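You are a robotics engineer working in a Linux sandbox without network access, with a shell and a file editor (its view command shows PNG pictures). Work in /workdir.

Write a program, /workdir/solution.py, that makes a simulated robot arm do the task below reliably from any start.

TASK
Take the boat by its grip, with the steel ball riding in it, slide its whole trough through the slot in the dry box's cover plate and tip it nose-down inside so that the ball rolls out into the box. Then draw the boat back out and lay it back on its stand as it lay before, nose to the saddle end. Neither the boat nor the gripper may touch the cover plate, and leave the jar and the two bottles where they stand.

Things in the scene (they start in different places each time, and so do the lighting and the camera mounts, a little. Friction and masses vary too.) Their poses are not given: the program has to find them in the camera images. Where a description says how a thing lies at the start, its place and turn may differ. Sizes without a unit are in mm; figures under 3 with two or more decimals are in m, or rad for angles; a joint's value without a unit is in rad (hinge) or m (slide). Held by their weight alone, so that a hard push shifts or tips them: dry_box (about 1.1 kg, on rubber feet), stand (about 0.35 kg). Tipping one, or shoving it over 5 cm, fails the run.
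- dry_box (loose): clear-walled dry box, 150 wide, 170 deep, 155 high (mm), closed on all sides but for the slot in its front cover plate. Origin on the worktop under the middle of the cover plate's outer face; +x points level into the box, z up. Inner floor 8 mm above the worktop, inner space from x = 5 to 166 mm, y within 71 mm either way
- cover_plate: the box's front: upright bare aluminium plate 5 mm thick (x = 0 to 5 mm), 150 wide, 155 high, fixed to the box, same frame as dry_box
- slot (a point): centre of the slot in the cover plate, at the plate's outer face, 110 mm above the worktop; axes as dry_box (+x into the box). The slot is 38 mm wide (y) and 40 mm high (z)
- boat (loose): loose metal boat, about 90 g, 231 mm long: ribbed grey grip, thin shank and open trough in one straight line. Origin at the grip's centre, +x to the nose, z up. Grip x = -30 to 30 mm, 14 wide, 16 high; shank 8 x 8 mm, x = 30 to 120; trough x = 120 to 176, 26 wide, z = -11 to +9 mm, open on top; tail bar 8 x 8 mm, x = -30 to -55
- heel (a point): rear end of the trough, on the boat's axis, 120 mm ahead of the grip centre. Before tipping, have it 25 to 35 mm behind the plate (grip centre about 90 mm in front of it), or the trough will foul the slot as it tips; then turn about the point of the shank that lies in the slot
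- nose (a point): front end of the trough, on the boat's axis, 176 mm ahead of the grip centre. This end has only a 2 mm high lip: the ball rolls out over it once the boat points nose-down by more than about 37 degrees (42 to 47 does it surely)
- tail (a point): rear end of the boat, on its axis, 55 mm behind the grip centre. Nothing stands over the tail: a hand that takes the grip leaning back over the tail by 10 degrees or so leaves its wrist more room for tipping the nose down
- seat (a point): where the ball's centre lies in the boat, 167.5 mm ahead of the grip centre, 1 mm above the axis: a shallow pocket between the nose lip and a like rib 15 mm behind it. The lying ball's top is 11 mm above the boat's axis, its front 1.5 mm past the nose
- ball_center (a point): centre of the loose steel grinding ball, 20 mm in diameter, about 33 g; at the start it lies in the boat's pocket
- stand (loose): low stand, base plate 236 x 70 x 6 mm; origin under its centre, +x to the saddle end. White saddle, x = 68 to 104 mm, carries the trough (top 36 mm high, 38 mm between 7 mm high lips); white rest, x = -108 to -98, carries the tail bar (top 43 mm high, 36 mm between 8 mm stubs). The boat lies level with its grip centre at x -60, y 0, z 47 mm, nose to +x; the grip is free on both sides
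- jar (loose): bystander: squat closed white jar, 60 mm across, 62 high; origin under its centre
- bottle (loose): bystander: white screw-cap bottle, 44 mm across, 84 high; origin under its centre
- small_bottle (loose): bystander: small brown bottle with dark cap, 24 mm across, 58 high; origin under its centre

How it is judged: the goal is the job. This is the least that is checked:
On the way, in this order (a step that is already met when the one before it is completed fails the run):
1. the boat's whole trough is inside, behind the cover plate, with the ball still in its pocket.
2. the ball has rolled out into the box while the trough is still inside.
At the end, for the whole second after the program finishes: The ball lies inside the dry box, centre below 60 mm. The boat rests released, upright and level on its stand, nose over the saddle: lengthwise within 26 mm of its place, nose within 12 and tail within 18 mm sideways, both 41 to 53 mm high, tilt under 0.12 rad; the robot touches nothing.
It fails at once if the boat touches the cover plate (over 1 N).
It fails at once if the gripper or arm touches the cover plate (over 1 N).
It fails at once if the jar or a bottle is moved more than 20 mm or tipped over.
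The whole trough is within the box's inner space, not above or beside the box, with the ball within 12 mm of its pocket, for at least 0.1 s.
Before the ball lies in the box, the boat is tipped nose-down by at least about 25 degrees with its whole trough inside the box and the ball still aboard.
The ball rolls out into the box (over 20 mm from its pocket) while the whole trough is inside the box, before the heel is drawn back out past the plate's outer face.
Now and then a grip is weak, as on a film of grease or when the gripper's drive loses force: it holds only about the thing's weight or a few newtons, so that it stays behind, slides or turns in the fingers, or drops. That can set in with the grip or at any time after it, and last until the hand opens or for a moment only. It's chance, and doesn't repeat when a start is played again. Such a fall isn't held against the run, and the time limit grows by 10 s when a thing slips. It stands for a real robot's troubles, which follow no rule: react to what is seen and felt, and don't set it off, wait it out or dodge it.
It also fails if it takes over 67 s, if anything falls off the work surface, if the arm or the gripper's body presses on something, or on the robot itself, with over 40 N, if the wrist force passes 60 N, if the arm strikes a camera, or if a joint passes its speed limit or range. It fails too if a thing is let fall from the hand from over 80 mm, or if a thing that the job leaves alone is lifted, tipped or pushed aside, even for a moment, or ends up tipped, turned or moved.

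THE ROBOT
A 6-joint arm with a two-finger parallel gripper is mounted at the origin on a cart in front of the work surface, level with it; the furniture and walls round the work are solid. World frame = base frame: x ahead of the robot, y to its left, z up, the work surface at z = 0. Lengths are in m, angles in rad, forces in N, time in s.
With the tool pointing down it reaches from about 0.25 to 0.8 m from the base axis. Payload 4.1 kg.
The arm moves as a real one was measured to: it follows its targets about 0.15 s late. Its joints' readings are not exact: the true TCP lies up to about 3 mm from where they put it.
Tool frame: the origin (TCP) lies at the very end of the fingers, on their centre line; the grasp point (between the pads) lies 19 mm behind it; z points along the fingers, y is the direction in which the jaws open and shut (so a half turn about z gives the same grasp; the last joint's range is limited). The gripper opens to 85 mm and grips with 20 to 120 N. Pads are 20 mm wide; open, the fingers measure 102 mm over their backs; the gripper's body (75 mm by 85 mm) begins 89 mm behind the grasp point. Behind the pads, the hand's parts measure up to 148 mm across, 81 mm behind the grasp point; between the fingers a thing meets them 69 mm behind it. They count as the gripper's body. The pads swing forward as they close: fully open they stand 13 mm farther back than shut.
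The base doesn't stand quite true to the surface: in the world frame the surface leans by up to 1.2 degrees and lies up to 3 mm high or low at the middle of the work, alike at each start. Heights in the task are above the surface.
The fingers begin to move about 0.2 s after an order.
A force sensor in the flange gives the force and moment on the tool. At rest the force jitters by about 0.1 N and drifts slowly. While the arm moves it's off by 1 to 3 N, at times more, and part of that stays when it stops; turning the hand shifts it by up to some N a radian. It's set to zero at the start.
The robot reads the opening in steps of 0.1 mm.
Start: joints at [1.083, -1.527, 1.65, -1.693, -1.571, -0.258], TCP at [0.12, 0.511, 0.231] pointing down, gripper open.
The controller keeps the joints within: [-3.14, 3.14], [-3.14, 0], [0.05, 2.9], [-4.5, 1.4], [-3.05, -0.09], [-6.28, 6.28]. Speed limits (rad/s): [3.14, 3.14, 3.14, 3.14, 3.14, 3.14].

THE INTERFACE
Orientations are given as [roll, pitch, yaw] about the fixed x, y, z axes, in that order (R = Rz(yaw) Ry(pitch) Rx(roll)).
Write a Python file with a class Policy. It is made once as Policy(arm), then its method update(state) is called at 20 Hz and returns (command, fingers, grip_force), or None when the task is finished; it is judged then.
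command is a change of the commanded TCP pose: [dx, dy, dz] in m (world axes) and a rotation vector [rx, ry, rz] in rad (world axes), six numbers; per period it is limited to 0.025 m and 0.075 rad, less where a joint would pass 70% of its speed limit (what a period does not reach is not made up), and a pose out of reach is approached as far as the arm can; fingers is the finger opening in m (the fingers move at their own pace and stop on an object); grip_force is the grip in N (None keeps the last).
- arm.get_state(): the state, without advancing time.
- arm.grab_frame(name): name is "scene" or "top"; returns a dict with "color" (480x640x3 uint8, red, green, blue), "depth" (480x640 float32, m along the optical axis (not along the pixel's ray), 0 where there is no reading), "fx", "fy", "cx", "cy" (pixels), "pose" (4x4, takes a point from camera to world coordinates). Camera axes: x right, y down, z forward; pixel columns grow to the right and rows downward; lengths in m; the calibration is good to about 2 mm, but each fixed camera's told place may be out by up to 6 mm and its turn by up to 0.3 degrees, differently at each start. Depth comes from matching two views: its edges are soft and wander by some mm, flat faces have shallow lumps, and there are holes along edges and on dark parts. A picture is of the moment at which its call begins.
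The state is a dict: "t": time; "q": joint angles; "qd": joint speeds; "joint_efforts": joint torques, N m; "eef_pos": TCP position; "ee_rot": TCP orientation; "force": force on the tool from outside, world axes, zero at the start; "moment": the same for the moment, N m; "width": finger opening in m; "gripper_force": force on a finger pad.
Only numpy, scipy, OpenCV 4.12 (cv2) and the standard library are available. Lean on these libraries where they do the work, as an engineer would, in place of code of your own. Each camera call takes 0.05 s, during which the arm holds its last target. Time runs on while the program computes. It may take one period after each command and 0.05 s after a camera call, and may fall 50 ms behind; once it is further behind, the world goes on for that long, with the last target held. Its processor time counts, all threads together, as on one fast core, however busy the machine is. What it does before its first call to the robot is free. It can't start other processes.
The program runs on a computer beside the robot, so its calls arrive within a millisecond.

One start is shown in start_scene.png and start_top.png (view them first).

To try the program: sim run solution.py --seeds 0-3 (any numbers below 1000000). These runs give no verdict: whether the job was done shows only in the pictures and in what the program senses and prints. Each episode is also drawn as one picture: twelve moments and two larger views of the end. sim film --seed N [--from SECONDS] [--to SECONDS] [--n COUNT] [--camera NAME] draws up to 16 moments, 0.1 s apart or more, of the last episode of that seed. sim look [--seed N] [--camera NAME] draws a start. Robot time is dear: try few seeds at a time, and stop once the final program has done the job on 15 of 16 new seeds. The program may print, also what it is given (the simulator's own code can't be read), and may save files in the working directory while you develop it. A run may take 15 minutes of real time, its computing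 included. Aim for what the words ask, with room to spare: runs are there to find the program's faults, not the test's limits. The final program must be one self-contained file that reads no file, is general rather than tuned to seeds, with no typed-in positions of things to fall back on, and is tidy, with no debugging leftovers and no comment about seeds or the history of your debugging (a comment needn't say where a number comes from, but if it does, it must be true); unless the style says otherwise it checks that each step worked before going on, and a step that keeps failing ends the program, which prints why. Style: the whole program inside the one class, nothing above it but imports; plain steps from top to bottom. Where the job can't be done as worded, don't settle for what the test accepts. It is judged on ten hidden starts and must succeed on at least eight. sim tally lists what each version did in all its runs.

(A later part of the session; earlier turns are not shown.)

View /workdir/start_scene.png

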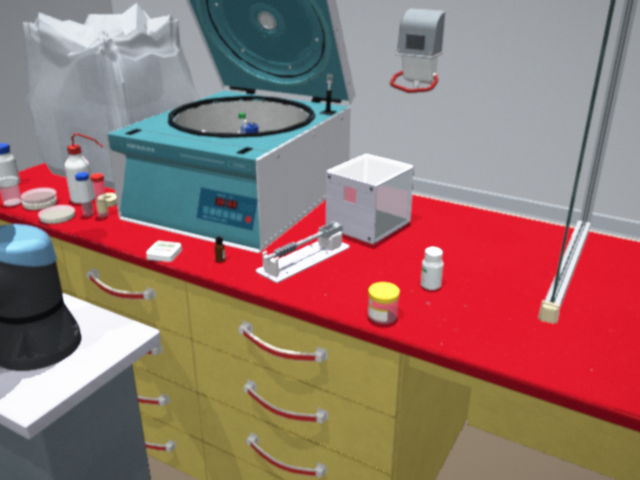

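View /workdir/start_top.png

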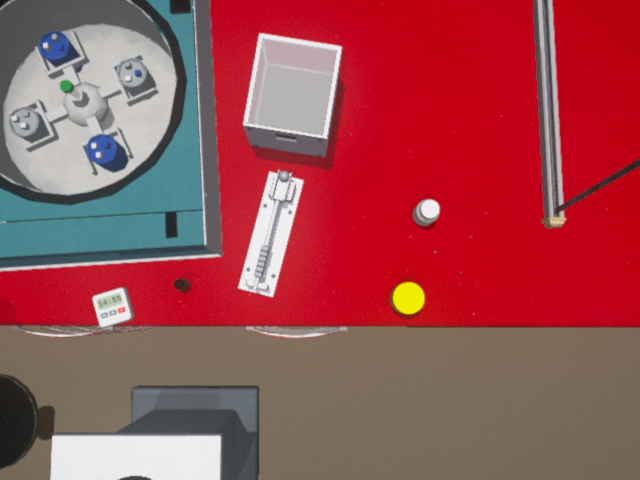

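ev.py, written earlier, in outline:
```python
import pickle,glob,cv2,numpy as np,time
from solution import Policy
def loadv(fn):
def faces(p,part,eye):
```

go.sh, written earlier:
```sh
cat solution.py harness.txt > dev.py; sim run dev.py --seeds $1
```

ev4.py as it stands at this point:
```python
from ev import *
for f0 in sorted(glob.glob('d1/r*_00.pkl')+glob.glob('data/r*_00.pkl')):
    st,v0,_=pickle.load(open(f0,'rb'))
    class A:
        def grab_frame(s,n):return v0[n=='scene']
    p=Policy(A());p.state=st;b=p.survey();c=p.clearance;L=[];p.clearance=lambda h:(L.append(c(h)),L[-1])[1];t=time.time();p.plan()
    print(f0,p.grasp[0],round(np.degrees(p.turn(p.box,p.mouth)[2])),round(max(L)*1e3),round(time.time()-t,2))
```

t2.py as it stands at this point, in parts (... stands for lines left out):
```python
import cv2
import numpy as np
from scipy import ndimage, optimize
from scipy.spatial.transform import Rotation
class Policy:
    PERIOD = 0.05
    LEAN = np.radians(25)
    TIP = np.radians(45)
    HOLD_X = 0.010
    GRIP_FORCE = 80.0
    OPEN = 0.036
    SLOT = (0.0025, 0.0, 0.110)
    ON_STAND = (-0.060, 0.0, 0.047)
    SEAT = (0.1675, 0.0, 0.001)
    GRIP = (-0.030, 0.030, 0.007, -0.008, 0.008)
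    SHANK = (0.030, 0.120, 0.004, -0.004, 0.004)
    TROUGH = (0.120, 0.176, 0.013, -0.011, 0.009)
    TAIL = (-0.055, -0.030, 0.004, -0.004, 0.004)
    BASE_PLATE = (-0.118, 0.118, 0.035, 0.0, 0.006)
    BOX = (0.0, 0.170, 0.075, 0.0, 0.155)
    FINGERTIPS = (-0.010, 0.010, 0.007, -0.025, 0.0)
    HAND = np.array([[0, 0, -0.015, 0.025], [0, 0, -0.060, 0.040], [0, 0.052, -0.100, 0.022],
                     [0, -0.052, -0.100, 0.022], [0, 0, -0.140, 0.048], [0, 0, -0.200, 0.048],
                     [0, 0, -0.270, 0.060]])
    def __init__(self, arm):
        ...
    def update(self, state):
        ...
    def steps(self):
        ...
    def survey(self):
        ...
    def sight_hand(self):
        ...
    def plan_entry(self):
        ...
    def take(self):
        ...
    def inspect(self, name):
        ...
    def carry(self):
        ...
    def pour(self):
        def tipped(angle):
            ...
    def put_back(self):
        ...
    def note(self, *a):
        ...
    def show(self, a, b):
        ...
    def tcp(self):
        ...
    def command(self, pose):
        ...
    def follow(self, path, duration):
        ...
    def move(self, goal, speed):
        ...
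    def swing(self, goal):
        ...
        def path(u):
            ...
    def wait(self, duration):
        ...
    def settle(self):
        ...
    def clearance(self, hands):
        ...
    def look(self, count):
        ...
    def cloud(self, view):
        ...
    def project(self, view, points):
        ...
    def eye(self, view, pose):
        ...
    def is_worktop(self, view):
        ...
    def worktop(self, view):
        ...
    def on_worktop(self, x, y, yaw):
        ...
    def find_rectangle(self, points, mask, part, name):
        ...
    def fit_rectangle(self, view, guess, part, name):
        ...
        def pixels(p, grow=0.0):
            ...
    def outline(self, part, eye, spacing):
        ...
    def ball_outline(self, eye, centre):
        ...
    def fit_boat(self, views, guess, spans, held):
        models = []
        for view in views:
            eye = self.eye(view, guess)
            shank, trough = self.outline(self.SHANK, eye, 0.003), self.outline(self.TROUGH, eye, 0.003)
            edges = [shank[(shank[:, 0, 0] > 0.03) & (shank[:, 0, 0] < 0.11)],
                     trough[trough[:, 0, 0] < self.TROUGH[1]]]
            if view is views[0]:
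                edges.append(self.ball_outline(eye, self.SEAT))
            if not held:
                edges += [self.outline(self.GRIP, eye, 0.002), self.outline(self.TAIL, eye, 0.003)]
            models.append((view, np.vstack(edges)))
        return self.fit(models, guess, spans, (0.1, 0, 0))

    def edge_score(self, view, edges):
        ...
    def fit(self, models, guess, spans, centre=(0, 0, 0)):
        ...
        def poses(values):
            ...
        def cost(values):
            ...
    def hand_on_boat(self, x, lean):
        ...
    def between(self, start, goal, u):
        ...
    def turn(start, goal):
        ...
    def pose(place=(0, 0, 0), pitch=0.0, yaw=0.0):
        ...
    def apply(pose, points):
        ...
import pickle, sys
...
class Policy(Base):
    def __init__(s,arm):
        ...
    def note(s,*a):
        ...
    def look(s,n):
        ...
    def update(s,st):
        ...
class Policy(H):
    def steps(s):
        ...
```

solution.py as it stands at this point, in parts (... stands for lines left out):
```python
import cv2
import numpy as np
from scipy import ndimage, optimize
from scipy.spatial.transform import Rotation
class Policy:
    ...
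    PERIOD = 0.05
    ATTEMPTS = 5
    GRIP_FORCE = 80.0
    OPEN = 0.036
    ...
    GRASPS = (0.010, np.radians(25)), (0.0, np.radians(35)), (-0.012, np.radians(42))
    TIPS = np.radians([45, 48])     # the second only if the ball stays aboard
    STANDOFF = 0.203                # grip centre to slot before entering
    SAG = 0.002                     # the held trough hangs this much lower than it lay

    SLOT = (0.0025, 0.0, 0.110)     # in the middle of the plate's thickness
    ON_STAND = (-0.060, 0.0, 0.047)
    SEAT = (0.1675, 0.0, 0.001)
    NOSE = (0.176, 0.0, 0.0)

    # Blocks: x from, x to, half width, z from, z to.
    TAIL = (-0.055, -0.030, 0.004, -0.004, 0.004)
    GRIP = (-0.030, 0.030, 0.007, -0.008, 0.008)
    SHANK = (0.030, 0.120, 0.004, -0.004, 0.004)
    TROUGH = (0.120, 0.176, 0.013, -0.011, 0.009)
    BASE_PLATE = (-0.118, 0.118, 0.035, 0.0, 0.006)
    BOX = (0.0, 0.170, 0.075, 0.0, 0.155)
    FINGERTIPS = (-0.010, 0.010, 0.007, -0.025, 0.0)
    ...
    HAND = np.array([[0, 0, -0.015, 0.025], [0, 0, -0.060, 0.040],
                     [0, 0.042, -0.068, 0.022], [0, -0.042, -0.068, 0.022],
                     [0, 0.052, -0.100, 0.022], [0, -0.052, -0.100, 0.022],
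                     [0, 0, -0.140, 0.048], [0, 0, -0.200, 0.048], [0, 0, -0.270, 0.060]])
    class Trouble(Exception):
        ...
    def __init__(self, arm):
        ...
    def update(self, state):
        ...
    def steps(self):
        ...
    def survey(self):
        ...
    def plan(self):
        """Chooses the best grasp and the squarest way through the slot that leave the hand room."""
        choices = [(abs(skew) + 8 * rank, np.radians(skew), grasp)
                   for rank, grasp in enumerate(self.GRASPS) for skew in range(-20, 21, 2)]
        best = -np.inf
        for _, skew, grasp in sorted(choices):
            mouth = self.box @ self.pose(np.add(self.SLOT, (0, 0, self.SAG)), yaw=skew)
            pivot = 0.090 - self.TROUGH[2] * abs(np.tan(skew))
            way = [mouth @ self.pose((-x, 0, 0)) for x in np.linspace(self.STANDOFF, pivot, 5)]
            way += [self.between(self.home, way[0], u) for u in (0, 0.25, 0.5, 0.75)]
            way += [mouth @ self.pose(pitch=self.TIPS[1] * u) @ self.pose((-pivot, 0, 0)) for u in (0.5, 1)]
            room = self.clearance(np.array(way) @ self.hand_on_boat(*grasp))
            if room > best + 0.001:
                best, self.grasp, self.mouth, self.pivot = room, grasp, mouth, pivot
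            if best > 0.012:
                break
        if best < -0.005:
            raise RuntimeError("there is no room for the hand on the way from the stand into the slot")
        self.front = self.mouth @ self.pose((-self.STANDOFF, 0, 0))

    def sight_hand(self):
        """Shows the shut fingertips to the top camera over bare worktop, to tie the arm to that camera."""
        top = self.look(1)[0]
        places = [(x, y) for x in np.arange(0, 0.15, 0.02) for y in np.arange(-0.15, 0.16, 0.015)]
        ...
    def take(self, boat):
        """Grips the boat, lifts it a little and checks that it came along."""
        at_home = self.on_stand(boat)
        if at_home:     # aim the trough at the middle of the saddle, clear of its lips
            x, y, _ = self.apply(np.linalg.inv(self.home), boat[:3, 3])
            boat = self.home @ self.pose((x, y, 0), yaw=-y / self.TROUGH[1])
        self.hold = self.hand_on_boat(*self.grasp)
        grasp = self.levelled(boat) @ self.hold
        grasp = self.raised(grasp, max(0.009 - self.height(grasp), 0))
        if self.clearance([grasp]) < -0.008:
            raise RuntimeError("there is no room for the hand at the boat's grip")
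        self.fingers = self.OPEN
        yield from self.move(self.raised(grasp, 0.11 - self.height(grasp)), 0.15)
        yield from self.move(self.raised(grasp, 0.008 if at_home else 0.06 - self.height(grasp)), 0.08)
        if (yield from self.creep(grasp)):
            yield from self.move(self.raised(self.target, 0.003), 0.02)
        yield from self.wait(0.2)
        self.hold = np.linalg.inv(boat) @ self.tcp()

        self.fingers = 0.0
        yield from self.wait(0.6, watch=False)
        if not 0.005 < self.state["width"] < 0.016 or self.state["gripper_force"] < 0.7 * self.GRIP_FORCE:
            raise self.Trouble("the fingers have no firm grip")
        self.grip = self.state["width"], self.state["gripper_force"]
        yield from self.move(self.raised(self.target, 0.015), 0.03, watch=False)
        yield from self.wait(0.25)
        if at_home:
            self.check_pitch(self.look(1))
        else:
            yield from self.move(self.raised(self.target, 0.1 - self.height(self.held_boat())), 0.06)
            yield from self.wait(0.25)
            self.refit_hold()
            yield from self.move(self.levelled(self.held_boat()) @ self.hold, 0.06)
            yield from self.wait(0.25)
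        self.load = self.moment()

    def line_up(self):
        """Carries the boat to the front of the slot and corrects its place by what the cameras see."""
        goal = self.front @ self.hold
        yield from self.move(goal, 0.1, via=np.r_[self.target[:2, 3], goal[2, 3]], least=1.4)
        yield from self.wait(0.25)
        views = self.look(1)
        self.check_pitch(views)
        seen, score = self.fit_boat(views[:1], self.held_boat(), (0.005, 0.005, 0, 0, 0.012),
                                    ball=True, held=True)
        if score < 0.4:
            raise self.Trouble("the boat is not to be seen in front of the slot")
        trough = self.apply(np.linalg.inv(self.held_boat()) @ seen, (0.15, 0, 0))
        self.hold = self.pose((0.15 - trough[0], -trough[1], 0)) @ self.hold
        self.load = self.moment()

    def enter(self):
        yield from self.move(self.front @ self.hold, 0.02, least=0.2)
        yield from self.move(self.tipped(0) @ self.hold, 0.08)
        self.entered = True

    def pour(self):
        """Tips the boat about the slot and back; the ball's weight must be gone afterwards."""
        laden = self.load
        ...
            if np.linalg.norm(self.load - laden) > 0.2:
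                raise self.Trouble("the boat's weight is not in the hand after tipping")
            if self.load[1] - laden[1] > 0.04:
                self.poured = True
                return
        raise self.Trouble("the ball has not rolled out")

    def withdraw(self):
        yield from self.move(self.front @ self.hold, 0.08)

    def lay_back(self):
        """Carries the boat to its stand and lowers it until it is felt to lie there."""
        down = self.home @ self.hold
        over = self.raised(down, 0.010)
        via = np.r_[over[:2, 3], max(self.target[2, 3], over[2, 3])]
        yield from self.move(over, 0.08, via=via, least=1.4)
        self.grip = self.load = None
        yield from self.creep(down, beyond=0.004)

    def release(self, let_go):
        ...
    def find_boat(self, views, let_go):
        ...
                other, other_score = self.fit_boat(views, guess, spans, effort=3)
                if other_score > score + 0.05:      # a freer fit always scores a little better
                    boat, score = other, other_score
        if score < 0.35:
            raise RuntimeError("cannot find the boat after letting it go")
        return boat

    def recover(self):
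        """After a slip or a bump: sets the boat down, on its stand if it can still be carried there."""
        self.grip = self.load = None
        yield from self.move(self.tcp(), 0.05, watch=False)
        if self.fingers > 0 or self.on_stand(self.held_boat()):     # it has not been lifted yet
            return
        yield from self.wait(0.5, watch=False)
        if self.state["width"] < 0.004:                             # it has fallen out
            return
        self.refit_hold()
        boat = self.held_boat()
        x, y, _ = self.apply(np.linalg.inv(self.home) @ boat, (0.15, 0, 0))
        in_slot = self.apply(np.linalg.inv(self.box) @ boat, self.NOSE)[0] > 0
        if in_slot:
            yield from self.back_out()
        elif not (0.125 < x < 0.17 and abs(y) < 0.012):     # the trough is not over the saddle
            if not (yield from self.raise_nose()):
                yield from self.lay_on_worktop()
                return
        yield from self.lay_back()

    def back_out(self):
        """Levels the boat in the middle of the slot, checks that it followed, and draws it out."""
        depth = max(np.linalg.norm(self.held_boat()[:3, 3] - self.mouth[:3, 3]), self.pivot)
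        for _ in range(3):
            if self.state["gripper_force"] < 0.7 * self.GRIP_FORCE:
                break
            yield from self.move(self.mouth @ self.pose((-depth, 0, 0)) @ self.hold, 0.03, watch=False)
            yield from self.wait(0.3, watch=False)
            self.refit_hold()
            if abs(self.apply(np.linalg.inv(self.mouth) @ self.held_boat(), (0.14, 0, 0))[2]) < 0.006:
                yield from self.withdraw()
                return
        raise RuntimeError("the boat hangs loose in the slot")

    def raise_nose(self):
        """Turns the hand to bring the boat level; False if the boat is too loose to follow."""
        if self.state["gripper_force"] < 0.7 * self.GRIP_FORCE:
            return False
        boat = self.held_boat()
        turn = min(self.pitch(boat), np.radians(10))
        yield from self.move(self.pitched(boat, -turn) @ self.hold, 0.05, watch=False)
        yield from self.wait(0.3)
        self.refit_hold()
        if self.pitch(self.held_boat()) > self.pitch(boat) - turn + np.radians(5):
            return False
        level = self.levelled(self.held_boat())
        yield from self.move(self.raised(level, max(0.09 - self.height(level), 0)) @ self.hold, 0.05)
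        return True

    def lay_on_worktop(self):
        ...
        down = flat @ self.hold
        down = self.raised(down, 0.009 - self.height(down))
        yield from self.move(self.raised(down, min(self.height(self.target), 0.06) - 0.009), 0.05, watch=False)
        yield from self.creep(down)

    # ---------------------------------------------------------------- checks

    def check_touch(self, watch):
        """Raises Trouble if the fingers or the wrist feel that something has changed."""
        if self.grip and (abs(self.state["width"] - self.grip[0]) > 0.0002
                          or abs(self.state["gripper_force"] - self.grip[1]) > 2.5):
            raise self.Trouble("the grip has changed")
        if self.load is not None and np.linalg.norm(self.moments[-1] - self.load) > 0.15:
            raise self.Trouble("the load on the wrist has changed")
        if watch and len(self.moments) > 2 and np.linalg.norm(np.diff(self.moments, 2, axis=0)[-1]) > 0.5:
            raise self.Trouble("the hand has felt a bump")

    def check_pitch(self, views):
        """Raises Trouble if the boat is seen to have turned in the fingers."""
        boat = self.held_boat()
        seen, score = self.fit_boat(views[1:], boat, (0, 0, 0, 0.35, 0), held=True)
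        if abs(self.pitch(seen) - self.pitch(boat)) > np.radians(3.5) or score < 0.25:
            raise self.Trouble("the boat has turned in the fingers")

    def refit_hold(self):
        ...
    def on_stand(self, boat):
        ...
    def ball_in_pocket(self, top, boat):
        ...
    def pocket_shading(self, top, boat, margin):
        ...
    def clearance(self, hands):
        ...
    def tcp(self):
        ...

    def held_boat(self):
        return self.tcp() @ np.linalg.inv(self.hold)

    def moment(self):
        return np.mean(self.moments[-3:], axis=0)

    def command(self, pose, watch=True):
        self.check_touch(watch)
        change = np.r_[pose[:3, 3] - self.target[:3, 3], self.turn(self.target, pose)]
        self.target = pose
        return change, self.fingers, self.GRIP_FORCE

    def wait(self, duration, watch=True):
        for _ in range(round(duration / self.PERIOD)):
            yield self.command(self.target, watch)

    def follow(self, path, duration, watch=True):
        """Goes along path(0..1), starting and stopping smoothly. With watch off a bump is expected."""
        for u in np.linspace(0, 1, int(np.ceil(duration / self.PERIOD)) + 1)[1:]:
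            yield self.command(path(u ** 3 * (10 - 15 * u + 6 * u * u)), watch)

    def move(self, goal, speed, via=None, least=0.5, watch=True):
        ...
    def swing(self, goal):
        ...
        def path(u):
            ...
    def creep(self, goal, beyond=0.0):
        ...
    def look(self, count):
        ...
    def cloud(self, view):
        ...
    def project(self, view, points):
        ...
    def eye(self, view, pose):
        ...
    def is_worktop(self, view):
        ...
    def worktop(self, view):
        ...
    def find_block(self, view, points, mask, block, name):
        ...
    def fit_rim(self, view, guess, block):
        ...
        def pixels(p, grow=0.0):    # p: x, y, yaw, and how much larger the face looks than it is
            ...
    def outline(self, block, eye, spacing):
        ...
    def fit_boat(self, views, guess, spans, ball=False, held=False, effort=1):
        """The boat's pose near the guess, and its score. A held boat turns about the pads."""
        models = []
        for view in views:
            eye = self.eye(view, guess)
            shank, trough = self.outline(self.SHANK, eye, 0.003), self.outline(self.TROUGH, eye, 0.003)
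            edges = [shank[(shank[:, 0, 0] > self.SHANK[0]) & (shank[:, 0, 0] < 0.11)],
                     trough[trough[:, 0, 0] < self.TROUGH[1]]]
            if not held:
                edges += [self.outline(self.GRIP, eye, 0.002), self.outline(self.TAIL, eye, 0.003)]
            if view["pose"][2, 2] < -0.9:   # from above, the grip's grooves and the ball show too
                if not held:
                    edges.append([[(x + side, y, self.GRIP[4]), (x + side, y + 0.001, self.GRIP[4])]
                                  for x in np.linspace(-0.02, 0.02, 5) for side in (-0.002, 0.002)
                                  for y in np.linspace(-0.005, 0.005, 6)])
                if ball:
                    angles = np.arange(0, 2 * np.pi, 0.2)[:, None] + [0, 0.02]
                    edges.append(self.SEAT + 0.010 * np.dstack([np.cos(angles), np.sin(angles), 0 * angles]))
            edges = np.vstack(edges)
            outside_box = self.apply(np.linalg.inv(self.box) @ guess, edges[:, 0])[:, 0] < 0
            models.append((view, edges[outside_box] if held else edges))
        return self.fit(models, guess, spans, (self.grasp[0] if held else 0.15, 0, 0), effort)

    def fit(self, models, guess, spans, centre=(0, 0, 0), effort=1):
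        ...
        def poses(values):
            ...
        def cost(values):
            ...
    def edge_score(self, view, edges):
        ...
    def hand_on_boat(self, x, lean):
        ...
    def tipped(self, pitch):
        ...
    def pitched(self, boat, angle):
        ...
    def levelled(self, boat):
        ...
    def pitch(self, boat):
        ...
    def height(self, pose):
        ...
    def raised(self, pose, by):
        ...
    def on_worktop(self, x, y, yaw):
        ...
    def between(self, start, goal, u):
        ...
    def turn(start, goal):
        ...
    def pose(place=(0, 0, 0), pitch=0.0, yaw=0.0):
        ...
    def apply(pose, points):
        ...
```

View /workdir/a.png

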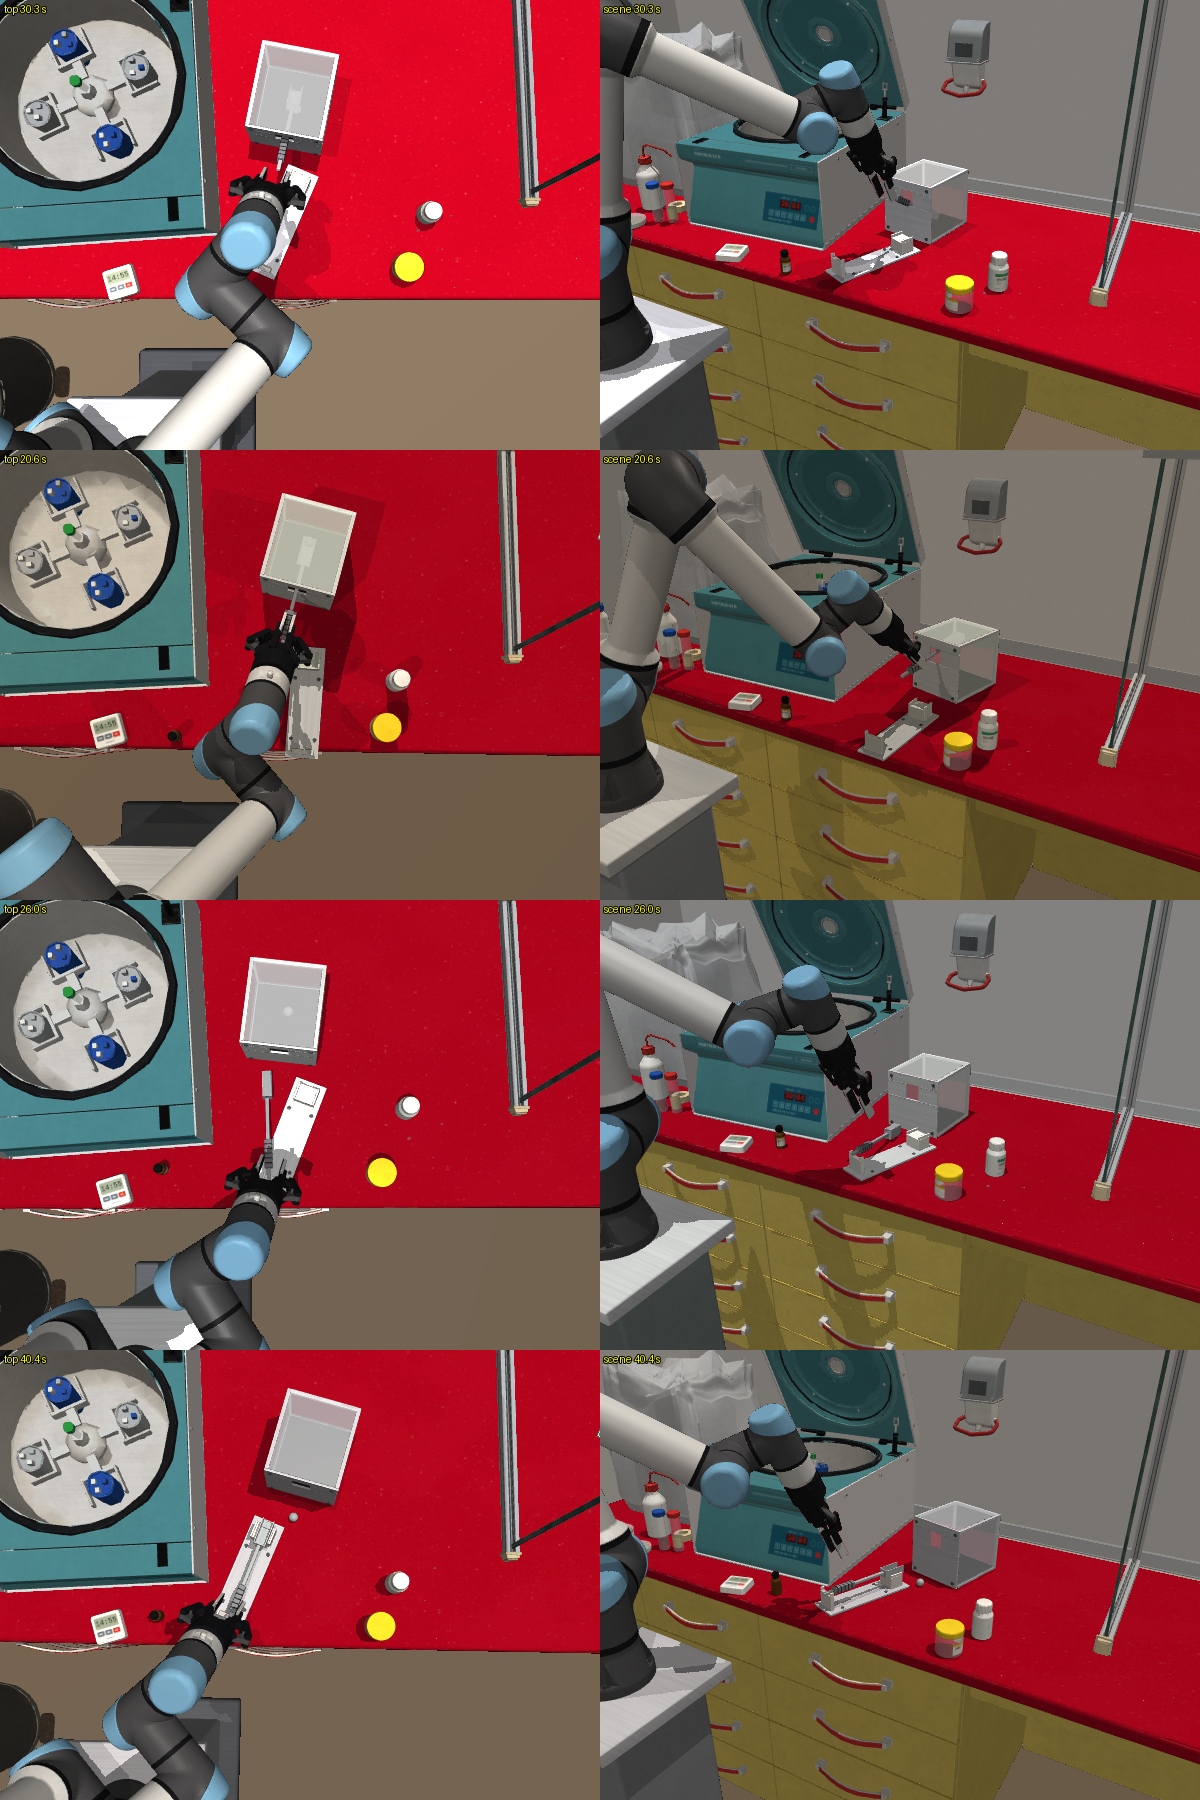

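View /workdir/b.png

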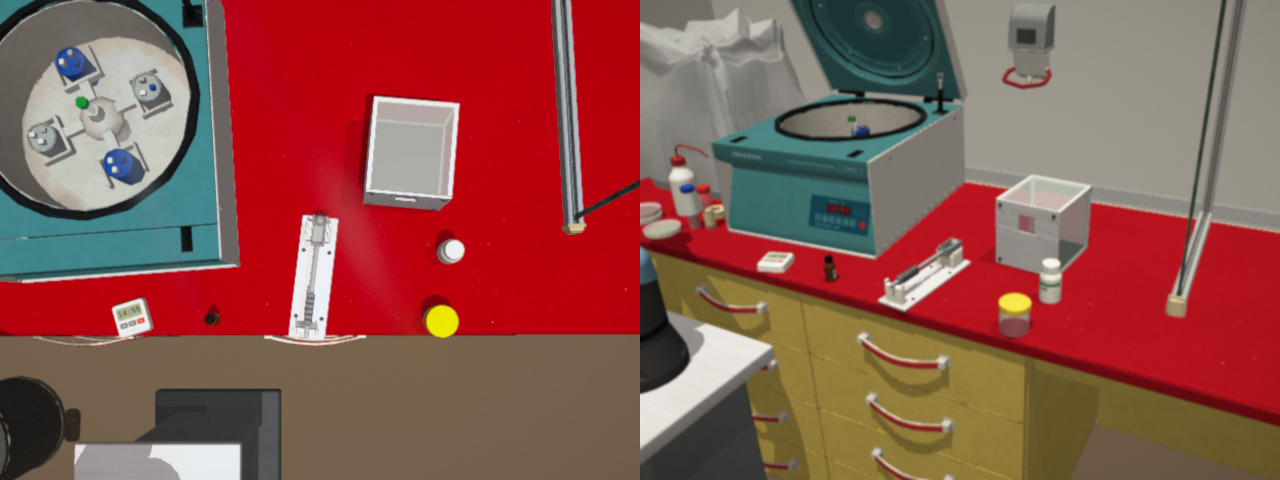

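```bash
cd /workdir; cat > ev4.py <<'E'
from ev import *
R=[]
for f0 in sorted(glob.glob('d1/r*_00.pkl')+glob.glob('data/r*_00.pkl')+glob.glob('d2/r*_00.pkl')):
    st,v0,_=pickle.load(open(f0,'rb'))
    class A:
        def grab_frame(s,n):return dict(v0[n=='scene'])
    p=Policy(A());p.state=st;sc=[];F=p.fit;p.fit=lambda *a,**k:(lambda r:(sc.append(r[1]),r)[1])(F(*a,**k));b=p.survey();p.plan();H=p.hand_on_boat(*p.grasp)
    c=[p.apply(np.linalg.inv(p.box)@p.between(p.home@H,p.front@H,u)@np.linalg.inv(H),[[.176,.013,0],[.176,-.013,0]]) for u in np.linspace(0,1,11)]
    c=np.array(c);p.target=p.tcp();p.moments=[np.zeros(3)];spot=[];p.swing=lambda g:(spot.append(g),iter([1]))[1];next(p.sight_hand())
    R.append(np.r_[c[0,:,0].max(),c[0,:,1].mean(),c[...,0].max(),p.apply(np.linalg.inv(p.home),spot[0][:3,3])[:2],np.array(sc)/10]*1e3)
R=np.array(R);print(R[np.argsort(-R[:,2])][:14]);print(R.min(0),R.max(0))
E
python3 ev4.py
```

```text
[[ -16.  -138.3  -16.    10.9   60.    66.5   50.6]
 [ -89.4    9.5  -20.6   10.9  -75.    63.3   50.5]
 [ -40.7  -14.3  -20.6   10.9  -75.    63.4   49.4]
 [ -31.7  -62.9  -20.6   10.9   60.    63.2   48.5]
 [ -23.4 -144.3  -20.8   10.9   60.    65.9   50.1]
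 [ -34.9  -16.5  -21.2   10.9  -75.    61.2   49.8]
 [ -38.8  -64.3  -21.2   10.9   60.    62.9   44.3]
 [ -41.  -111.1  -21.8   10.9   60.    63.9   50.8]
 [ -74.9  -89.3  -22.4   10.9   60.    66.5   51.6]
 [ -40.5  -34.8  -23.    10.9  -75.    67.8   51.7]
 [ -37.1  -53.9  -23.    10.9   60.    60.9   53.7]
 [ -41.8  -32.6  -23.    10.9  -75.    65.3   47.9]
 [ -88.1   46.5  -23.5   10.9   60.    67.6   49.9]
 [ -67.7 -122.4  -23.5   30.9  -60.    65.9   50.1]]
[-114.1 -144.3  -24.5   10.9  -75.    55.    44.3] [-16.  154.4 -16.   50.9  75.   71.7  56.4]
```

```bash
cd /workdir; python3 - <<'E'
s=open('solution.py').read()
def rep(a,b,n=1):
    global s
    assert s.count(a)==n,(a,s.count(a))
    s=s.replace(a,b)
a=s.index("    def recover");b=s.index("    def raise_nose")
s=s[:a]+'''    def recover(self):
        """After a slip or a bump: sets the boat down, on its stand if it can still be carried there."""
        grip, self.grip, self.load = self.grip, None, None
        yield from self.move(self.tcp(), 0.05, bumps=True)
        if grip is None or self.on_stand(self.held_boat()):     # it has not been lifted yet
            return
        yield from self.wait(0.5, bumps=True)
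        if self.apply(np.linalg.inv(self.box) @ self.held_boat(), self.NOSE)[0] > 0:
            if self.differs_from(grip):
                raise RuntimeError("the boat has slipped in the slot and cannot be drawn out clear of the plate")
            if self.entered and self.pitch(self.held_boat()) > 0.02:
                yield from self.move(self.tipped(0) @ self.hold, 0.05)
            yield from self.withdraw()
        if self.state["width"] < 0.004:                         # it has fallen out
            return
        self.refit_hold()
        x, y, _ = self.apply(np.linalg.inv(self.home) @ self.held_boat(), self.MID_TROUGH)
        over_saddle = 0.125 < x < 0.17 and abs(y) < 0.012
        if over_saddle or (yield from self.raise_nose()):
            yield from self.lay_back()
        else:
            yield from self.lay_on_worktop()

'''+s[b:]
a=s.index("    def check_touch");b=s.index("    def check_pitch")
s=s[:a]+'''    def check_touch(self, bumps):
        """Raises Trouble if the fingers or the wrist feel that something has changed."""
        if self.grip and self.differs_from(self.grip):
            raise self.Trouble("the grip has changed")
        if self.load is not None and np.linalg.norm(self.moments[-1] - self.load) > 0.15:
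            raise self.Trouble("the load on the wrist has changed")
        if not bumps and len(self.moments) > 2 and np.linalg.norm(np.diff(self.moments, 2, axis=0)[-1]) > 0.5:
            raise self.Trouble("the hand has felt a bump")

    def differs_from(self, grip):
        return abs(self.state["width"] - grip[0]) > 0.0002 or abs(self.state["gripper_force"] - grip[1]) > 2.5

'''+s[b:]
s=s.replace("watch=False","bumps=True").replace("watch=True","bumps=False").replace("(watch)","(bumps)").replace(", watch)",", bumps)")
rep("With watch off a bump is expected.","With bumps set, a jolt is no trouble.")
rep('''            edges = np.vstack(edges)
            outside_box = self.apply(np.linalg.inv(self.box) @ guess, edges[:, 0])[:, 0] < 0
            models.append((view, edges[outside_box] if held else edges))
        return self.fit(models, guess, spans, (self.grasp[0] if held else 0.15, 0, 0), effort)''','''            models.append((view, np.vstack(edges)))
        return self.fit(models, guess, spans, (self.grasp[0], 0, 0) if held else self.MID_TROUGH, effort)''')
rep("    NOSE = (0.176, 0.0, 0.0)\n","    NOSE = (0.176, 0.0, 0.0)\n    MID_TROUGH = (0.150, 0.0, 0.0)\n")
rep('''        trough = self.apply(np.linalg.inv(self.held_boat()) @ seen, (0.15, 0, 0))
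        self.hold = self.pose((0.15 - trough[0], -trough[1], 0)) @ self.hold''','''        trough = self.apply(np.linalg.inv(self.held_boat()) @ seen, self.MID_TROUGH)
        self.hold = self.pose(self.MID_TROUGH - trough) @ self.hold''')
rep('''        self.front = self.mouth @ self.pose((-self.STANDOFF, 0, 0))
''','''        self.front = self.mouth @ self.pose((-self.STANDOFF, 0, 0))

        # Where the nose starts near the plate's plane, the way to the slot and back bends away from it.
        nose = self.apply(np.linalg.inv(self.box) @ self.home, self.NOSE)
        self.swerve = -2 * max(nose[0] + 0.025, 0) * self.box[:3, 0]
''')
rep("via=np.r_[self.target[:2, 3], goal[2, 3]], least=1.4)","via=np.r_[self.target[:2, 3], goal[2, 3]] + self.swerve, least=1.4)")
rep("max(self.target[2, 3], over[2, 3])]\n","max(self.target[2, 3], over[2, 3])] + self.swerve\n")
rep('''    def enter(self):
''','''    def enter(self):
        """Slides the trough through the slot; any touch shows as a change of the load on the wrist."""
''')
rep('''    def withdraw(self):
''','''    def withdraw(self):
        """Draws the level boat straight out of the slot."""
''')
open('solution.py','w').write(s)
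h=open('harness.txt').read().replace(" back_out","")
open('harness.txt','w').write(h)
E
grep -n watch solution.py; awk 'length>115' solution.py; sed -n 40,275p solution.py
sh go.sh 122,129,134,135,125 | grep -vE "drawn|printed|0.008, 0.004"
```

```text
55:        self.grip = None                    # finger width and force of a good grip, while watched
56:        self.load = None                    # wrist moment with the boat held level, while watched
    HAND = np.array([[0, 0, -0.015, 0.025], [0, 0, -0.060, 0.040],
                     [0, 0.042, -0.068, 0.022], [0, -0.042, -0.068, 0.022],
                     [0, 0.052, -0.100, 0.022], [0, -0.052, -0.100, 0.022],
                     [0, 0, -0.140, 0.048], [0, 0, -0.200, 0.048], [0, 0, -0.270, 0.060]])

    class Trouble(Exception):
        """The boat has slipped or the hand has met something: the step must be taken again."""

    def __init__(self, arm):
        self.arm = arm
        self.fingers = 0.0
        self.hand_shift = np.zeros(3)       # from the arm's readings to the top camera's world
        self.scene_shift = np.zeros(3)      # from the scene camera's world to the top camera's
        self.grasp = self.GRASPS[0]
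        self.hold = None                    # the hand's pose in the boat's frame
        self.grip = None                    # finger width and force of a good grip, while watched
        self.load = None                    # wrist moment with the boat held level, while watched
        self.moments = []
        self.entered = False                # the trough has been in the box
        self.poured = False
        self.program = self.steps()

    def update(self, state):
        self.state = state
        self.moments = self.moments[-3:] + [self.tcp()[:3, :3].T @ state["moment"]]
        try:
            return next(self.program, None)
        except (RuntimeError, self.Trouble) as why:
            print("Stopped:", why)
            return None

    # ---------------------------------------------------------------- the job

    def steps(self):
        self.target = self.tcp()
        boat = self.survey()
        self.plan()
        yield from self.sight_hand()
        for _ in range(self.ATTEMPTS):
            try:
                yield from self.take(boat)
                if self.on_stand(boat) and not self.poured:
                    yield from self.line_up()
                    yield from self.enter()
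                    yield from self.pour()
                    yield from self.withdraw()
                yield from self.lay_back()
            except self.Trouble as why:
                print(f"At {self.state['t']:.1f} s {why}; setting the boat down.")
                yield from self.recover()
            let_go = self.held_boat()
            yield from self.release(let_go)
            views = self.look(2)
            boat = self.find_boat(views, let_go)
            if self.on_stand(boat) and not self.poured and not self.ball_in_pocket(views[0], boat):
                if not self.entered:
                    raise RuntimeError("the ball fell out of the boat outside the box")
                self.poured = True
            if self.poured and self.on_stand(let_go) and self.on_stand(boat):
                print("Done: the boat is emptied and lies on its stand.")
                return
        raise RuntimeError(f"the job is not done after taking the boat {self.ATTEMPTS} times")

    def survey(self):
        """Finds the worktop, the box, the stand and what is in the way; returns the boat's pose."""
        top, scene = self.look(3)

        # The worktop's plane. The top camera's depth is off in scale, so it is scaled to agree.
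        (top_slope, top_level), (scene_slope, scene_level) = self.worktop(top), self.worktop(scene)
        below, height = top["pose"][:2, 3], top["pose"][2, 3]
        surface = (scene_slope @ below + scene_level) / 2   # halfway to its nominal height, zero
        self.slope = (top_slope + scene_slope) / 2
        self.level = surface - self.slope @ below
        top["depth"] *= (height - surface) / (height - top_slope @ below - top_level)
        points = self.cloud(top)
        above = points[..., 2] - points[..., :2] @ self.slope - self.level
        self.free_pixels = ndimage.distance_transform_edt(~ndimage.binary_opening(~self.is_worktop(top)))

        # The box by its lid and the stand by its pale base plate.
        lid = ndimage.binary_opening(abs(above - self.BOX[4]) < 0.02, iterations=2)
        pale = (top["color"][..., 1] > 0.7 * top["color"][..., 0]) & (above > -0.015) & (above < 0.07)
        pale = ndimage.binary_fill_holes(ndimage.binary_closing(pale, iterations=2))
        pale = ndimage.binary_opening(pale, iterations=4)
        self.box = self.find_block(top, points, lid, self.BOX, "dry box")
        self.stand = self.find_block(top, points, pale, self.BASE_PLATE, "stand")
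        self.home = self.stand @ self.pose(self.ON_STAND)
        blocks = (self.box, self.BOX), (self.stand, self.BASE_PLATE)

        # Shift the scene camera so that it sees both where the top camera does.
        edges = [self.apply(pose, self.outline(block, self.eye(scene, pose), 0.006)) for pose, block in blocks]
        seen, score = self.fit([(scene, np.vstack(edges))], np.eye(4), (0.02, 0.02, 0.02, 0, 0))
        if score < 0.4:
            raise RuntimeError("the two cameras disagree about the box and the stand")
        self.scene_shift = -seen[:3, 3]
        scene["pose"][:3, 3] += self.scene_shift

        # Whatever else stands nearby is an obstacle.
        points = points[::3, ::3][above[::3, ::3] > 0.03]
        for pose, (x0, x1, half, _, z1) in blocks:
            x, y, z = self.apply(np.linalg.inv(pose), points).T
            points = points[(x < x0 - 0.02) | (x > x1 + 0.02) | (abs(y) > half + 0.015) | (z > z1 + 0.06)]
        self.obstacles = points[np.linalg.norm(points[:, :2] - self.stand[:2, 3], axis=1) < 0.35]

        boat, score = self.fit_boat([top], self.home, (0.008, 0.004, 0, 0, 0.04), ball=True)
        if score < 0.35:
            raise RuntimeError("cannot see the boat on its stand")
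        self.ball_shading = self.pocket_shading(top, boat, 0)
        return boat

    def plan(self):
        """Chooses the best grasp and the squarest way through the slot that leave the hand room."""
        choices = [(abs(skew) + 8 * rank, np.radians(skew), grasp)
                   for rank, grasp in enumerate(self.GRASPS) for skew in range(-20, 21, 2)]
        best = -np.inf
        for _, skew, grasp in sorted(choices):
            mouth = self.box @ self.pose(np.add(self.SLOT, (0, 0, self.SAG)), yaw=skew)
            pivot = 0.090 - self.TROUGH[2] * abs(np.tan(skew))
            way = [mouth @ self.pose((-x, 0, 0)) for x in np.linspace(self.STANDOFF, pivot, 5)]
            way += [self.between(self.home, way[0], u) for u in (0, 0.25, 0.5, 0.75)]
            way += [mouth @ self.pose(pitch=self.TIPS[1] * u) @ self.pose((-pivot, 0, 0)) for u in (0.5, 1)]
            room = self.clearance(np.array(way) @ self.hand_on_boat(*grasp))
            if room > best + 0.001:
                best, self.grasp, self.mouth, self.pivot = room, grasp, mouth, pivot
            if best > 0.012:
                break
        if best < -0.005:
            raise RuntimeError("there is no room for the hand on the way from the stand into the slot")
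        self.front = self.mouth @ self.pose((-self.STANDOFF, 0, 0))

        # Where the nose starts near the plate's plane, the way to the slot and back bends away from it.
        nose = self.apply(np.linalg.inv(self.box) @ self.home, self.NOSE)
        self.swerve = -2 * max(nose[0] + 0.025, 0) * self.box[:3, 0]

    def sight_hand(self):
        """Shows the shut fingertips to the top camera over bare worktop, to tie the arm to that camera."""
        top = self.look(1)[0]
        places = [(x, y) for x in np.arange(0, 0.15, 0.02) for y in np.arange(-0.15, 0.16, 0.015)]
        for x, y in sorted(places, key=np.linalg.norm):
            spot = self.home @ self.pose((x, y, 0.083)) @ self.hand_on_boat(0, np.radians(35))
            u, v = self.project(top, spot[:3, 3]).astype(int)
            if self.free_pixels[v, u] > 16 and self.clearance([spot]) > 0.025:
                break
        else:
            raise RuntimeError("there is no bare patch of worktop to show the hand over")
        yield from self.swing(spot)
        yield from self.wait(0.3)
        top, tcp = self.look(2)[0], self.tcp()
        edges = self.outline(self.FINGERTIPS, self.eye(top, tcp), 0.001)
        edges = self.apply(tcp, edges[edges[:, 0, 2] > self.FINGERTIPS[3]])
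        seen, score = self.fit([(top, edges)], np.eye(4), (0.018, 0.018, 0, 0, 0))
        if score < 0.55:
            raise RuntimeError("cannot see the fingertips")
        self.hand_shift = seen[:3, 3]
        self.target = self.pose(self.hand_shift) @ self.target

    def take(self, boat):
        """Grips the boat, lifts it a little and checks that it came along."""
        at_home = self.on_stand(boat)
        if at_home:     # aim the trough at the middle of the saddle, clear of its lips
            x, y, _ = self.apply(np.linalg.inv(self.home), boat[:3, 3])
            boat = self.home @ self.pose((x, y, 0), yaw=-y / self.TROUGH[1])
        self.hold = self.hand_on_boat(*self.grasp)
        grasp = self.levelled(boat) @ self.hold
        grasp = self.raised(grasp, max(0.009 - self.height(grasp), 0))
        if self.clearance([grasp]) < -0.008:
            raise RuntimeError("there is no room for the hand at the boat's grip")
        self.fingers = self.OPEN
        yield from self.move(self.raised(grasp, 0.11 - self.height(grasp)), 0.15)
        yield from self.move(self.raised(grasp, 0.008 if at_home else 0.06 - self.height(grasp)), 0.08)
        if (yield from self.creep(grasp)):
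            yield from self.move(self.raised(self.target, 0.003), 0.02)
        yield from self.wait(0.2)
        self.hold = np.linalg.inv(boat) @ self.tcp()

        self.fingers = 0.0
        yield from self.wait(0.6, bumps=True)
        if not 0.005 < self.state["width"] < 0.016 or self.state["gripper_force"] < 0.7 * self.GRIP_FORCE:
            raise self.Trouble("the fingers have no firm grip")
        self.grip = self.state["width"], self.state["gripper_force"]
        yield from self.move(self.raised(self.target, 0.015), 0.03, bumps=True)
        yield from self.wait(0.25)
        if at_home:
            self.check_pitch(self.look(1))
        else:
            yield from self.move(self.raised(self.target, 0.1 - self.height(self.held_boat())), 0.06)
            yield from self.wait(0.25)
            self.refit_hold()
            yield from self.move(self.levelled(self.held_boat()) @ self.hold, 0.06)
            yield from self.wait(0.25)
        self.load = self.moment()

    def line_up(self):
        """Carries the boat to the front of the slot and corrects its place by what the cameras see."""
        goal = self.front @ self.hold
        yield from self.move(goal, 0.1, via=np.r_[self.target[:2, 3], goal[2, 3]] + self.swerve, least=1.4)
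        yield from self.wait(0.25)
        views = self.look(1)
        self.check_pitch(views)
        seen, score = self.fit_boat(views[:1], self.held_boat(), (0.005, 0.005, 0, 0, 0.012),
                                    ball=True, held=True)
        if score < 0.4:
            raise self.Trouble("the boat is not to be seen in front of the slot")
        trough = self.apply(np.linalg.inv(self.held_boat()) @ seen, self.MID_TROUGH)
        self.hold = self.pose(self.MID_TROUGH - trough) @ self.hold
        self.load = self.moment()

    def enter(self):
        """Slides the trough through the slot; any touch shows as a change of the load on the wrist."""
        yield from self.move(self.front @ self.hold, 0.02, least=0.2)
        yield from self.move(self.tipped(0) @ self.hold, 0.08)
        self.entered = True

    def pour(self):
        """Tips the boat about the slot and back; the ball's weight must be gone afterwards."""
        laden = self.load
        for tip in self.TIPS:
            self.load = None
            yield from self.follow(lambda u: self.tipped(tip * u) @ self.hold, 1.8)
            yield from self.wait(0.4)
            yield from self.follow(lambda u: self.tipped(tip * (1 - u)) @ self.hold, 1.5)
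            yield from self.wait(0.3)
            self.load = self.moment()
            if np.linalg.norm(self.load - laden) > 0.2:
                raise self.Trouble("the boat's weight is not in the hand after tipping")
            if self.load[1] - laden[1] > 0.04:
                self.poured = True
                return
        raise self.Trouble("the ball has not rolled out")

    def withdraw(self):
        """Draws the level boat straight out of the slot."""
        yield from self.move(self.front @ self.hold, 0.08)

    def lay_back(self):
        """Carries the boat to its stand and lowers it until it is felt to lie there."""
        down = self.home @ self.hold
seed 122: ran (37.88 s, 2.08 s of it while the program computed)
  peaks (forces smoothed over 0.04 s; joint_speed as a share of its limit): {'wrist_N': 4.71, 'joint_speed': 0.52}
    /workdir/data/r0.39829 
    recover@10.3 
      fit 2 (0.01, 0, 0.015, 0.6, 0) 0.53 d [-9.2  0.  48.5] pitch -0.8 home [  1.    2.5  -0.6 176.9  -0.    1.9] 
      fit 2 (0.004, 0, 0.004, 0.05, 0) 0.53 d [ 1.4 -0.   0.7] pitch -0.6 home [  2.4   2.5   0.7 178.3  -0.1   2.5] lay_back@11.3 creep True 5.8 release@13.8 
      fit 2 (0.015, 0.005, 0, 0, 0.05) 0.49 d [-1.3  2.5  0. ] pitch -0.0 home [ -1.2  -2.    0.  174.7   3.3   0. ] 
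      fit 2 (0.05, 0.04, 0, 0, 0.3) 0.37 d [ 9.7  2.3 -0. ] pitch -0.0 home [  9.9   2.8 -37.  185.9   2.4 -37. ] 
      fit 2 (0.03, 0.03, 0.025, 0.3, 0.2) 0.49 d [-1.3  2.2 17.9] pitch -0.2 home [ -1.2  -2.    0.3 174.7   3.    1. ] ball 0.91 take@16.1 creep False 0.5 
      fit 1 (0, 0, 0, 0.35, 0) 0.62 d [-0.  -0.  -3.5] pitch 1.4 home [ -1.4  -2.   14.7 174.6  -0.   10.5] line_up@22.1 
      fit 1 (0, 0, 0, 0.35, 0) 0.56 d [-0.1 -0.  -4.6] pitch 1.8 home [ 19.4  -6.6  64.8 191.1  31.7  59.3] 
      fit 1 (0.005, 0.005, 0, 0, 0.012) 0.57 d [-0.5 -0.9  0. ] pitch 0.0 home [ 19.3  -8.1  64.8 190.9  30.9  64.7] enter@23.8 pour@25.6 withdraw@29.6 lay_back@31.0 creep True 0.8 release@33.9 
      fit 2 (0.015, 0.005, 0, 0, 0.05) 0.51 d [-0.1  2.7 -0. ] pitch 0.0 home [ -0.1  -0.1   0.  175.8   3.2  -0. ] Done: the boat is emptied and lies on its stand.
    SUM 0.0 skew 6 shift [-7.2 -2.6  0. ] dev carry 0.042 enter 0.059 out 0.057 back 0.042 pour jump 0.104 side 0.023 lighter 0.096
seed 129: ran (26.58 s, 0.33 s of it while the program computed)
  peaks (forces smoothed over 0.04 s; joint_speed as a share of its limit): {'wrist_N': 4.1, 'joint_speed': 0.47}
    /workdir/data/r0.41435 
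      fit 1 (0, 0, 0, 0.35, 0) 0.52 d [-0.  -0.  -0.1] pitch 0.1 home [  1.3  -1.4  14.7 177.3  -0.1  14.5] line_up@10.6 
      fit 1 (0, 0, 0, 0.35, 0) 0.39 d [-0.1  0.  -4.1] pitch 1.7 home [ 37.6 -49.   65.1 209.5 -11.7  59.9] 
      fit 1 (0.005, 0.005, 0, 0, 0.012) 0.63 d [-0.6 -0.6 -0. ] pitch 0.0 home [ 37.6 -51.5  64.8 209.1 -12.2  64.7] enter@12.4 pour@14.1 withdraw@18.1 lay_back@19.6 creep True 0.4 release@22.6 
      fit 2 (0.015, 0.005, 0, 0, 0.05) 0.50 d [0.6 0.7 0. ] pitch 0.0 home [  0.6  -0.2   0.  176.6   0.8   0. ] Done: the boat is emptied and lies on its stand.
    SUM 0.01 skew 0 shift [-3.6 -1.3  0. ] dev carry 0.060 enter 0.066 out 0.063 back 0.067 pour jump 0.075 side 0.068 lighter 0.070
seed 134: stopped at 67.00 s: out of time (67.0 s, 4.34 s of it while the program computed)
  peaks (forces smoothed over 0.04 s; joint_speed as a share of its limit): {'wrist_N': 7.62, 'joint_speed': 0.3}
    /workdir/data/r0.42665 
      fit 1 (0, 0, 0, 0.35, 0) 0.65 d [-0.   0.   0.4] pitch -0.1 home [ -1.4  -0.3  14.7 174.6  -0.1  15.2] line_up@10.6 At 12.2 s the load on the wrist has changed; setting the boat down.
    recover@12.2 
      fit 2 (0.01, 0, 0.015, 0.6, 0) 0.68 d [-5.3 -0.  46.3] pitch 2.4 home [  15.3 -130.9   67.9  191.2 -127.2   60.4] 
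      fit 2 (0.004, 0, 0.004, 0.05, 0) 0.68 d [ 0.1  0.  -0.1] pitch 2.7 home [  15.4 -130.8   68.5  191.2 -127.2   60.1] raise_nose@13.2 
      fit 2 (0.01, 0, 0.015, 0.6, 0) 0.70 d [-9.  -0.  47.9] pitch -0.1 home [  14.8 -130.8   67.6  190.8 -127.1   67.8] 
      fit 2 (0.004, 0, 0.004, 0.05, 0) 0.70 d [ 0.1  0.  -0.1] pitch 0.0 home [  14.9 -130.8   67.7  190.9 -127.1   67.6] lay_back@15.2 creep True 5.4 release@17.7 
      fit 2 (0.015, 0.005, 0, 0, 0.05) 0.55 d [-1.8  0.1 -0. ] pitch -0.0 home [ -1.8   0.4  -0.  174.2   0.1  -0. ] 
      fit 2 (0.05, 0.04, 0, 0, 0.3) 0.44 d [49.3 40.   0. ] pitch -0.0 home [ 49.6  42.4 -37.  225.6  39.7 -37. ] 
      fit 2 (0.03, 0.03, 0.025, 0.3, 0.2) 0.56 d [-2.  -0.  17.3] pitch 0.1 home [ -1.8   0.2   0.6 174.2  -0.1   0.3] ball 0.97 take@20.1 creep False 0.5 
      fit 1 (0, 0, 0, 0.35, 0) 0.65 d [-0.  -0.   0.2] pitch -0.1 home [ -2.    0.4  14.7 174.   -0.1  14.9] line_up@26.4 At 28.0 s the load on the wrist has changed; setting the boat down.
    recover@28.0 
      fit 2 (0.01, 0, 0.015, 0.6, 0) 0.68 d [-5.4 -0.  46.4] pitch 2.3 home [  15.1 -130.7   67.6  190.9 -127.1   60.6] 
      fit 2 (0.004, 0, 0.004, 0.05, 0) 0.68 d [-0.   0.  -0.1] pitch 2.3 home [  15.1 -130.7   67.6  190.9 -127.1   60.4] raise_nose@29.0 
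      fit 2 (0.01, 0, 0.015, 0.6, 0) 0.69 d [-9.2 -0.  48. ] pitch 0.0 home [  14.3 -130.6   67.2  190.2 -127.    67.1] 
      fit 2 (0.004, 0, 0.004, 0.05, 0) 0.69 d [0.1 0.  0.1] pitch -0.0 home [  14.4 -130.6   67.1  190.3 -127.    67.2] lay_back@30.9 creep True 4.4 release@33.6 
      fit 2 (0.015, 0.005, 0, 0, 0.05) 0.55 d [-1.8  0.1 -0. ] pitch -0.0 home [ -1.8   0.4  -0.  174.2   0.   -0. ] ball 0.94 take@36.0 creep False 0.5 
      fit 1 (0, 0, 0, 0.35, 0) 0.65 d [-0.  -0.   0.1] pitch -0.0 home [ -1.9   0.4  14.7 174.1  -0.1  14.8] line_up@40.7 At 42.2 s the load on the wrist has changed; setting the boat down.
    recover@42.2 
      fit 2 (0.01, 0, 0.015, 0.6, 0) 0.68 d [-5.9  0.  46. ] pitch 2.6 home [  14.6 -130.7   68.2  190.4 -127.1   60.3] 
      fit 2 (0.004, 0, 0.004, 0.05, 0) 0.68 d [ 0.5 -0.   0.1] pitch 2.2 home [  15.  -130.7   67.2  190.8 -127.1   60.5] raise_nose@43.2 
      fit 2 (0.01, 0, 0.015, 0.6, 0) 0.68 d [-8.6 -0.  47.4] pitch 0.9 home [  14.6 -130.6   68.5  190.5 -127.    65.6] 
      fit 2 (0.004, 0, 0.004, 0.05, 0) 0.68 d [ 0.1 -0.  -0.1] pitch 0.9 home [  14.7 -130.6   68.3  190.6 -127.    65.5] lay_back@45.1 creep True 6.4 release@47.6 
      fit 2 (0.015, 0.005, 0, 0, 0.05) 0.55 d [-2.3 -0.2 -0. ] pitch -0.0 home [ -2.3   0.6  -0.  173.7  -0.3  -0. ] 
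      fit 2 (0.05, 0.04, 0, 0, 0.3) 0.43 d [47.2 40.   0. ] pitch -0.0 home [ 47.5  42.7 -37.  223.5  39.8 -37. ] 
      fit 2 (0.03, 0.03, 0.025, 0.3, 0.2) 0.56 d [-2.3 -0.7 17.4] pitch 0.1 home [ -2.2   0.3   0.7 173.8  -0.8   0.3] ball 0.95 take@50.0 creep False 0.5 At 55.1 s the fingers have no firm grip; setting the boat down.
    recover@55.1 release@55.6 
      fit 2 (0.015, 0.005, 0, 0, 0.05) 0.55 d [-2.2  0.3 -0. ] pitch -0.0 home [ -2.2   0.9   0.  173.8   0.2  -0. ] ball 0.96 take@58.1 creep False 0.5 
      fit 1 (0, 0, 0, 0.35, 0) 0.65 d [-0.   0.   0.2] pitch -0.1 home [ -2.4   0.8  14.7 173.6  -0.1  14.9] line_up@62.8 At 64.3 s the load on the wrist has changed; setting the boat down.
    recover@64.3 
      fit 2 (0.01, 0, 0.015, 0.6, 0) 0.68 d [-5.4 -0.  46.3] pitch 2.2 home [  15.1 -130.6   67.4  190.9 -127.1   60.6] 
      fit 2 (0.004, 0, 0.004, 0.05, 0) 0.68 d [-0.   0.  -0.3] pitch 2.2 home [  15.1 -130.6   67.1  190.9 -127.1   60.3] raise_nose@65.3 
      fit 2 (0.01, 0, 0.015, 0.6, 0) 0.69 d [-8.9 -0.  48.1] pitch 0.5 home [  14.6 -130.6   68.   190.5 -127.    66.5] 
      fit 2 (0.004, 0, 0.004, 0.05, 0) 0.69 d [0. 0. 0.] pitch 0.5 home [  14.6 -130.6   68.1  190.5 -127.    66.5] 
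seed 135: ran (26.97 s, 0.33 s of it while the program computed)
  peaks (forces smoothed over 0.04 s; joint_speed as a share of its limit): {'wrist_N': 4.21, 'joint_speed': 0.48}
    /workdir/data/r0.39963 
      fit 1 (0, 0, 0, 0.35, 0) 0.58 d [-0.   0.  -0.6] pitch 0.3 home [  1.1   0.6  14.7 177.1  -0.   13.9] line_up@10.6 
      fit 1 (0, 0, 0, 0.35, 0) 0.45 d [-0.  -0.  -3.2] pitch 1.3 home [ 71.1 108.5  65.1 244.4 139.2  61. ] 
      fit 1 (0.005, 0.005, 0, 0, 0.012) 0.74 d [-0.2  0.4 -0. ] pitch 0.0 home [ 71.1 108.1  64.9 244.2 139.7  64.8] enter@12.4 pour@14.1 withdraw@18.1 lay_back@19.6 creep True 0.5 release@23.0 
      fit 2 (0.015, 0.005, 0, 0, 0.05) 0.55 d [-0.4 -1.3 -0. ] pitch 0.0 home [ -0.4  -0.6  -0.  175.6  -1.5  -0. ] Done: the boat is emptied and lies on its stand.
    SUM 0.01 skew 0 shift [-4.1 -4.   0. ] dev carry 0.108 enter 0.069 out 0.060 back 0.079 pour jump 0.068 side 0.027 lighter 0.066
seed 125: ran (26.75 s, 0.45 s of it while the program computed)
  peaks (forces smoothed over 0.04 s; joint_speed as a share of its limit): {'wrist_N': 5.33, 'joint_speed': 0.44}
    /workdir/data/r0.42601 
      fit 1 (0, 0, 0, 0.35, 0) 0.57 d [-0.   0.  -1.6] pitch 0.7 home [ -1.8  -3.2  14.8 174.2  -0.   12.7] line_up@10.7 
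      fit 1 (0, 0, 0, 0.35, 0) 0.50 d [-0.  -0.  -1.3] pitch 0.6 home [ 27.6  59.2  64.9 203.4  50.6  63.2] 
      fit 1 (0.005, 0.005, 0, 0, 0.012) 0.77 d [ 0.8 -0.9 -0. ] pitch 0.0 home [ 28.3  58.5  64.8 204.1  49.6  64.8] enter@12.5 pour@14.3 withdraw@18.3 lay_back@19.8 creep True 0.6 release@22.7 
      fit 2 (0.015, 0.005, 0, 0, 0.05) 0.51 d [-0.1  0.4  0. ] pitch -0.0 home [ -0.1  -0.9   0.  175.8   0.6   0. ] Done: the boat is emptied and lies on its stand.
    SUM 0.01 skew 14 shift [-5.1 -1.   0. ] dev carry 0.076 enter 0.060 out 0.065 back 0.076 pour jump 0.052 side 0.033 lighter 0.058
5 run
```

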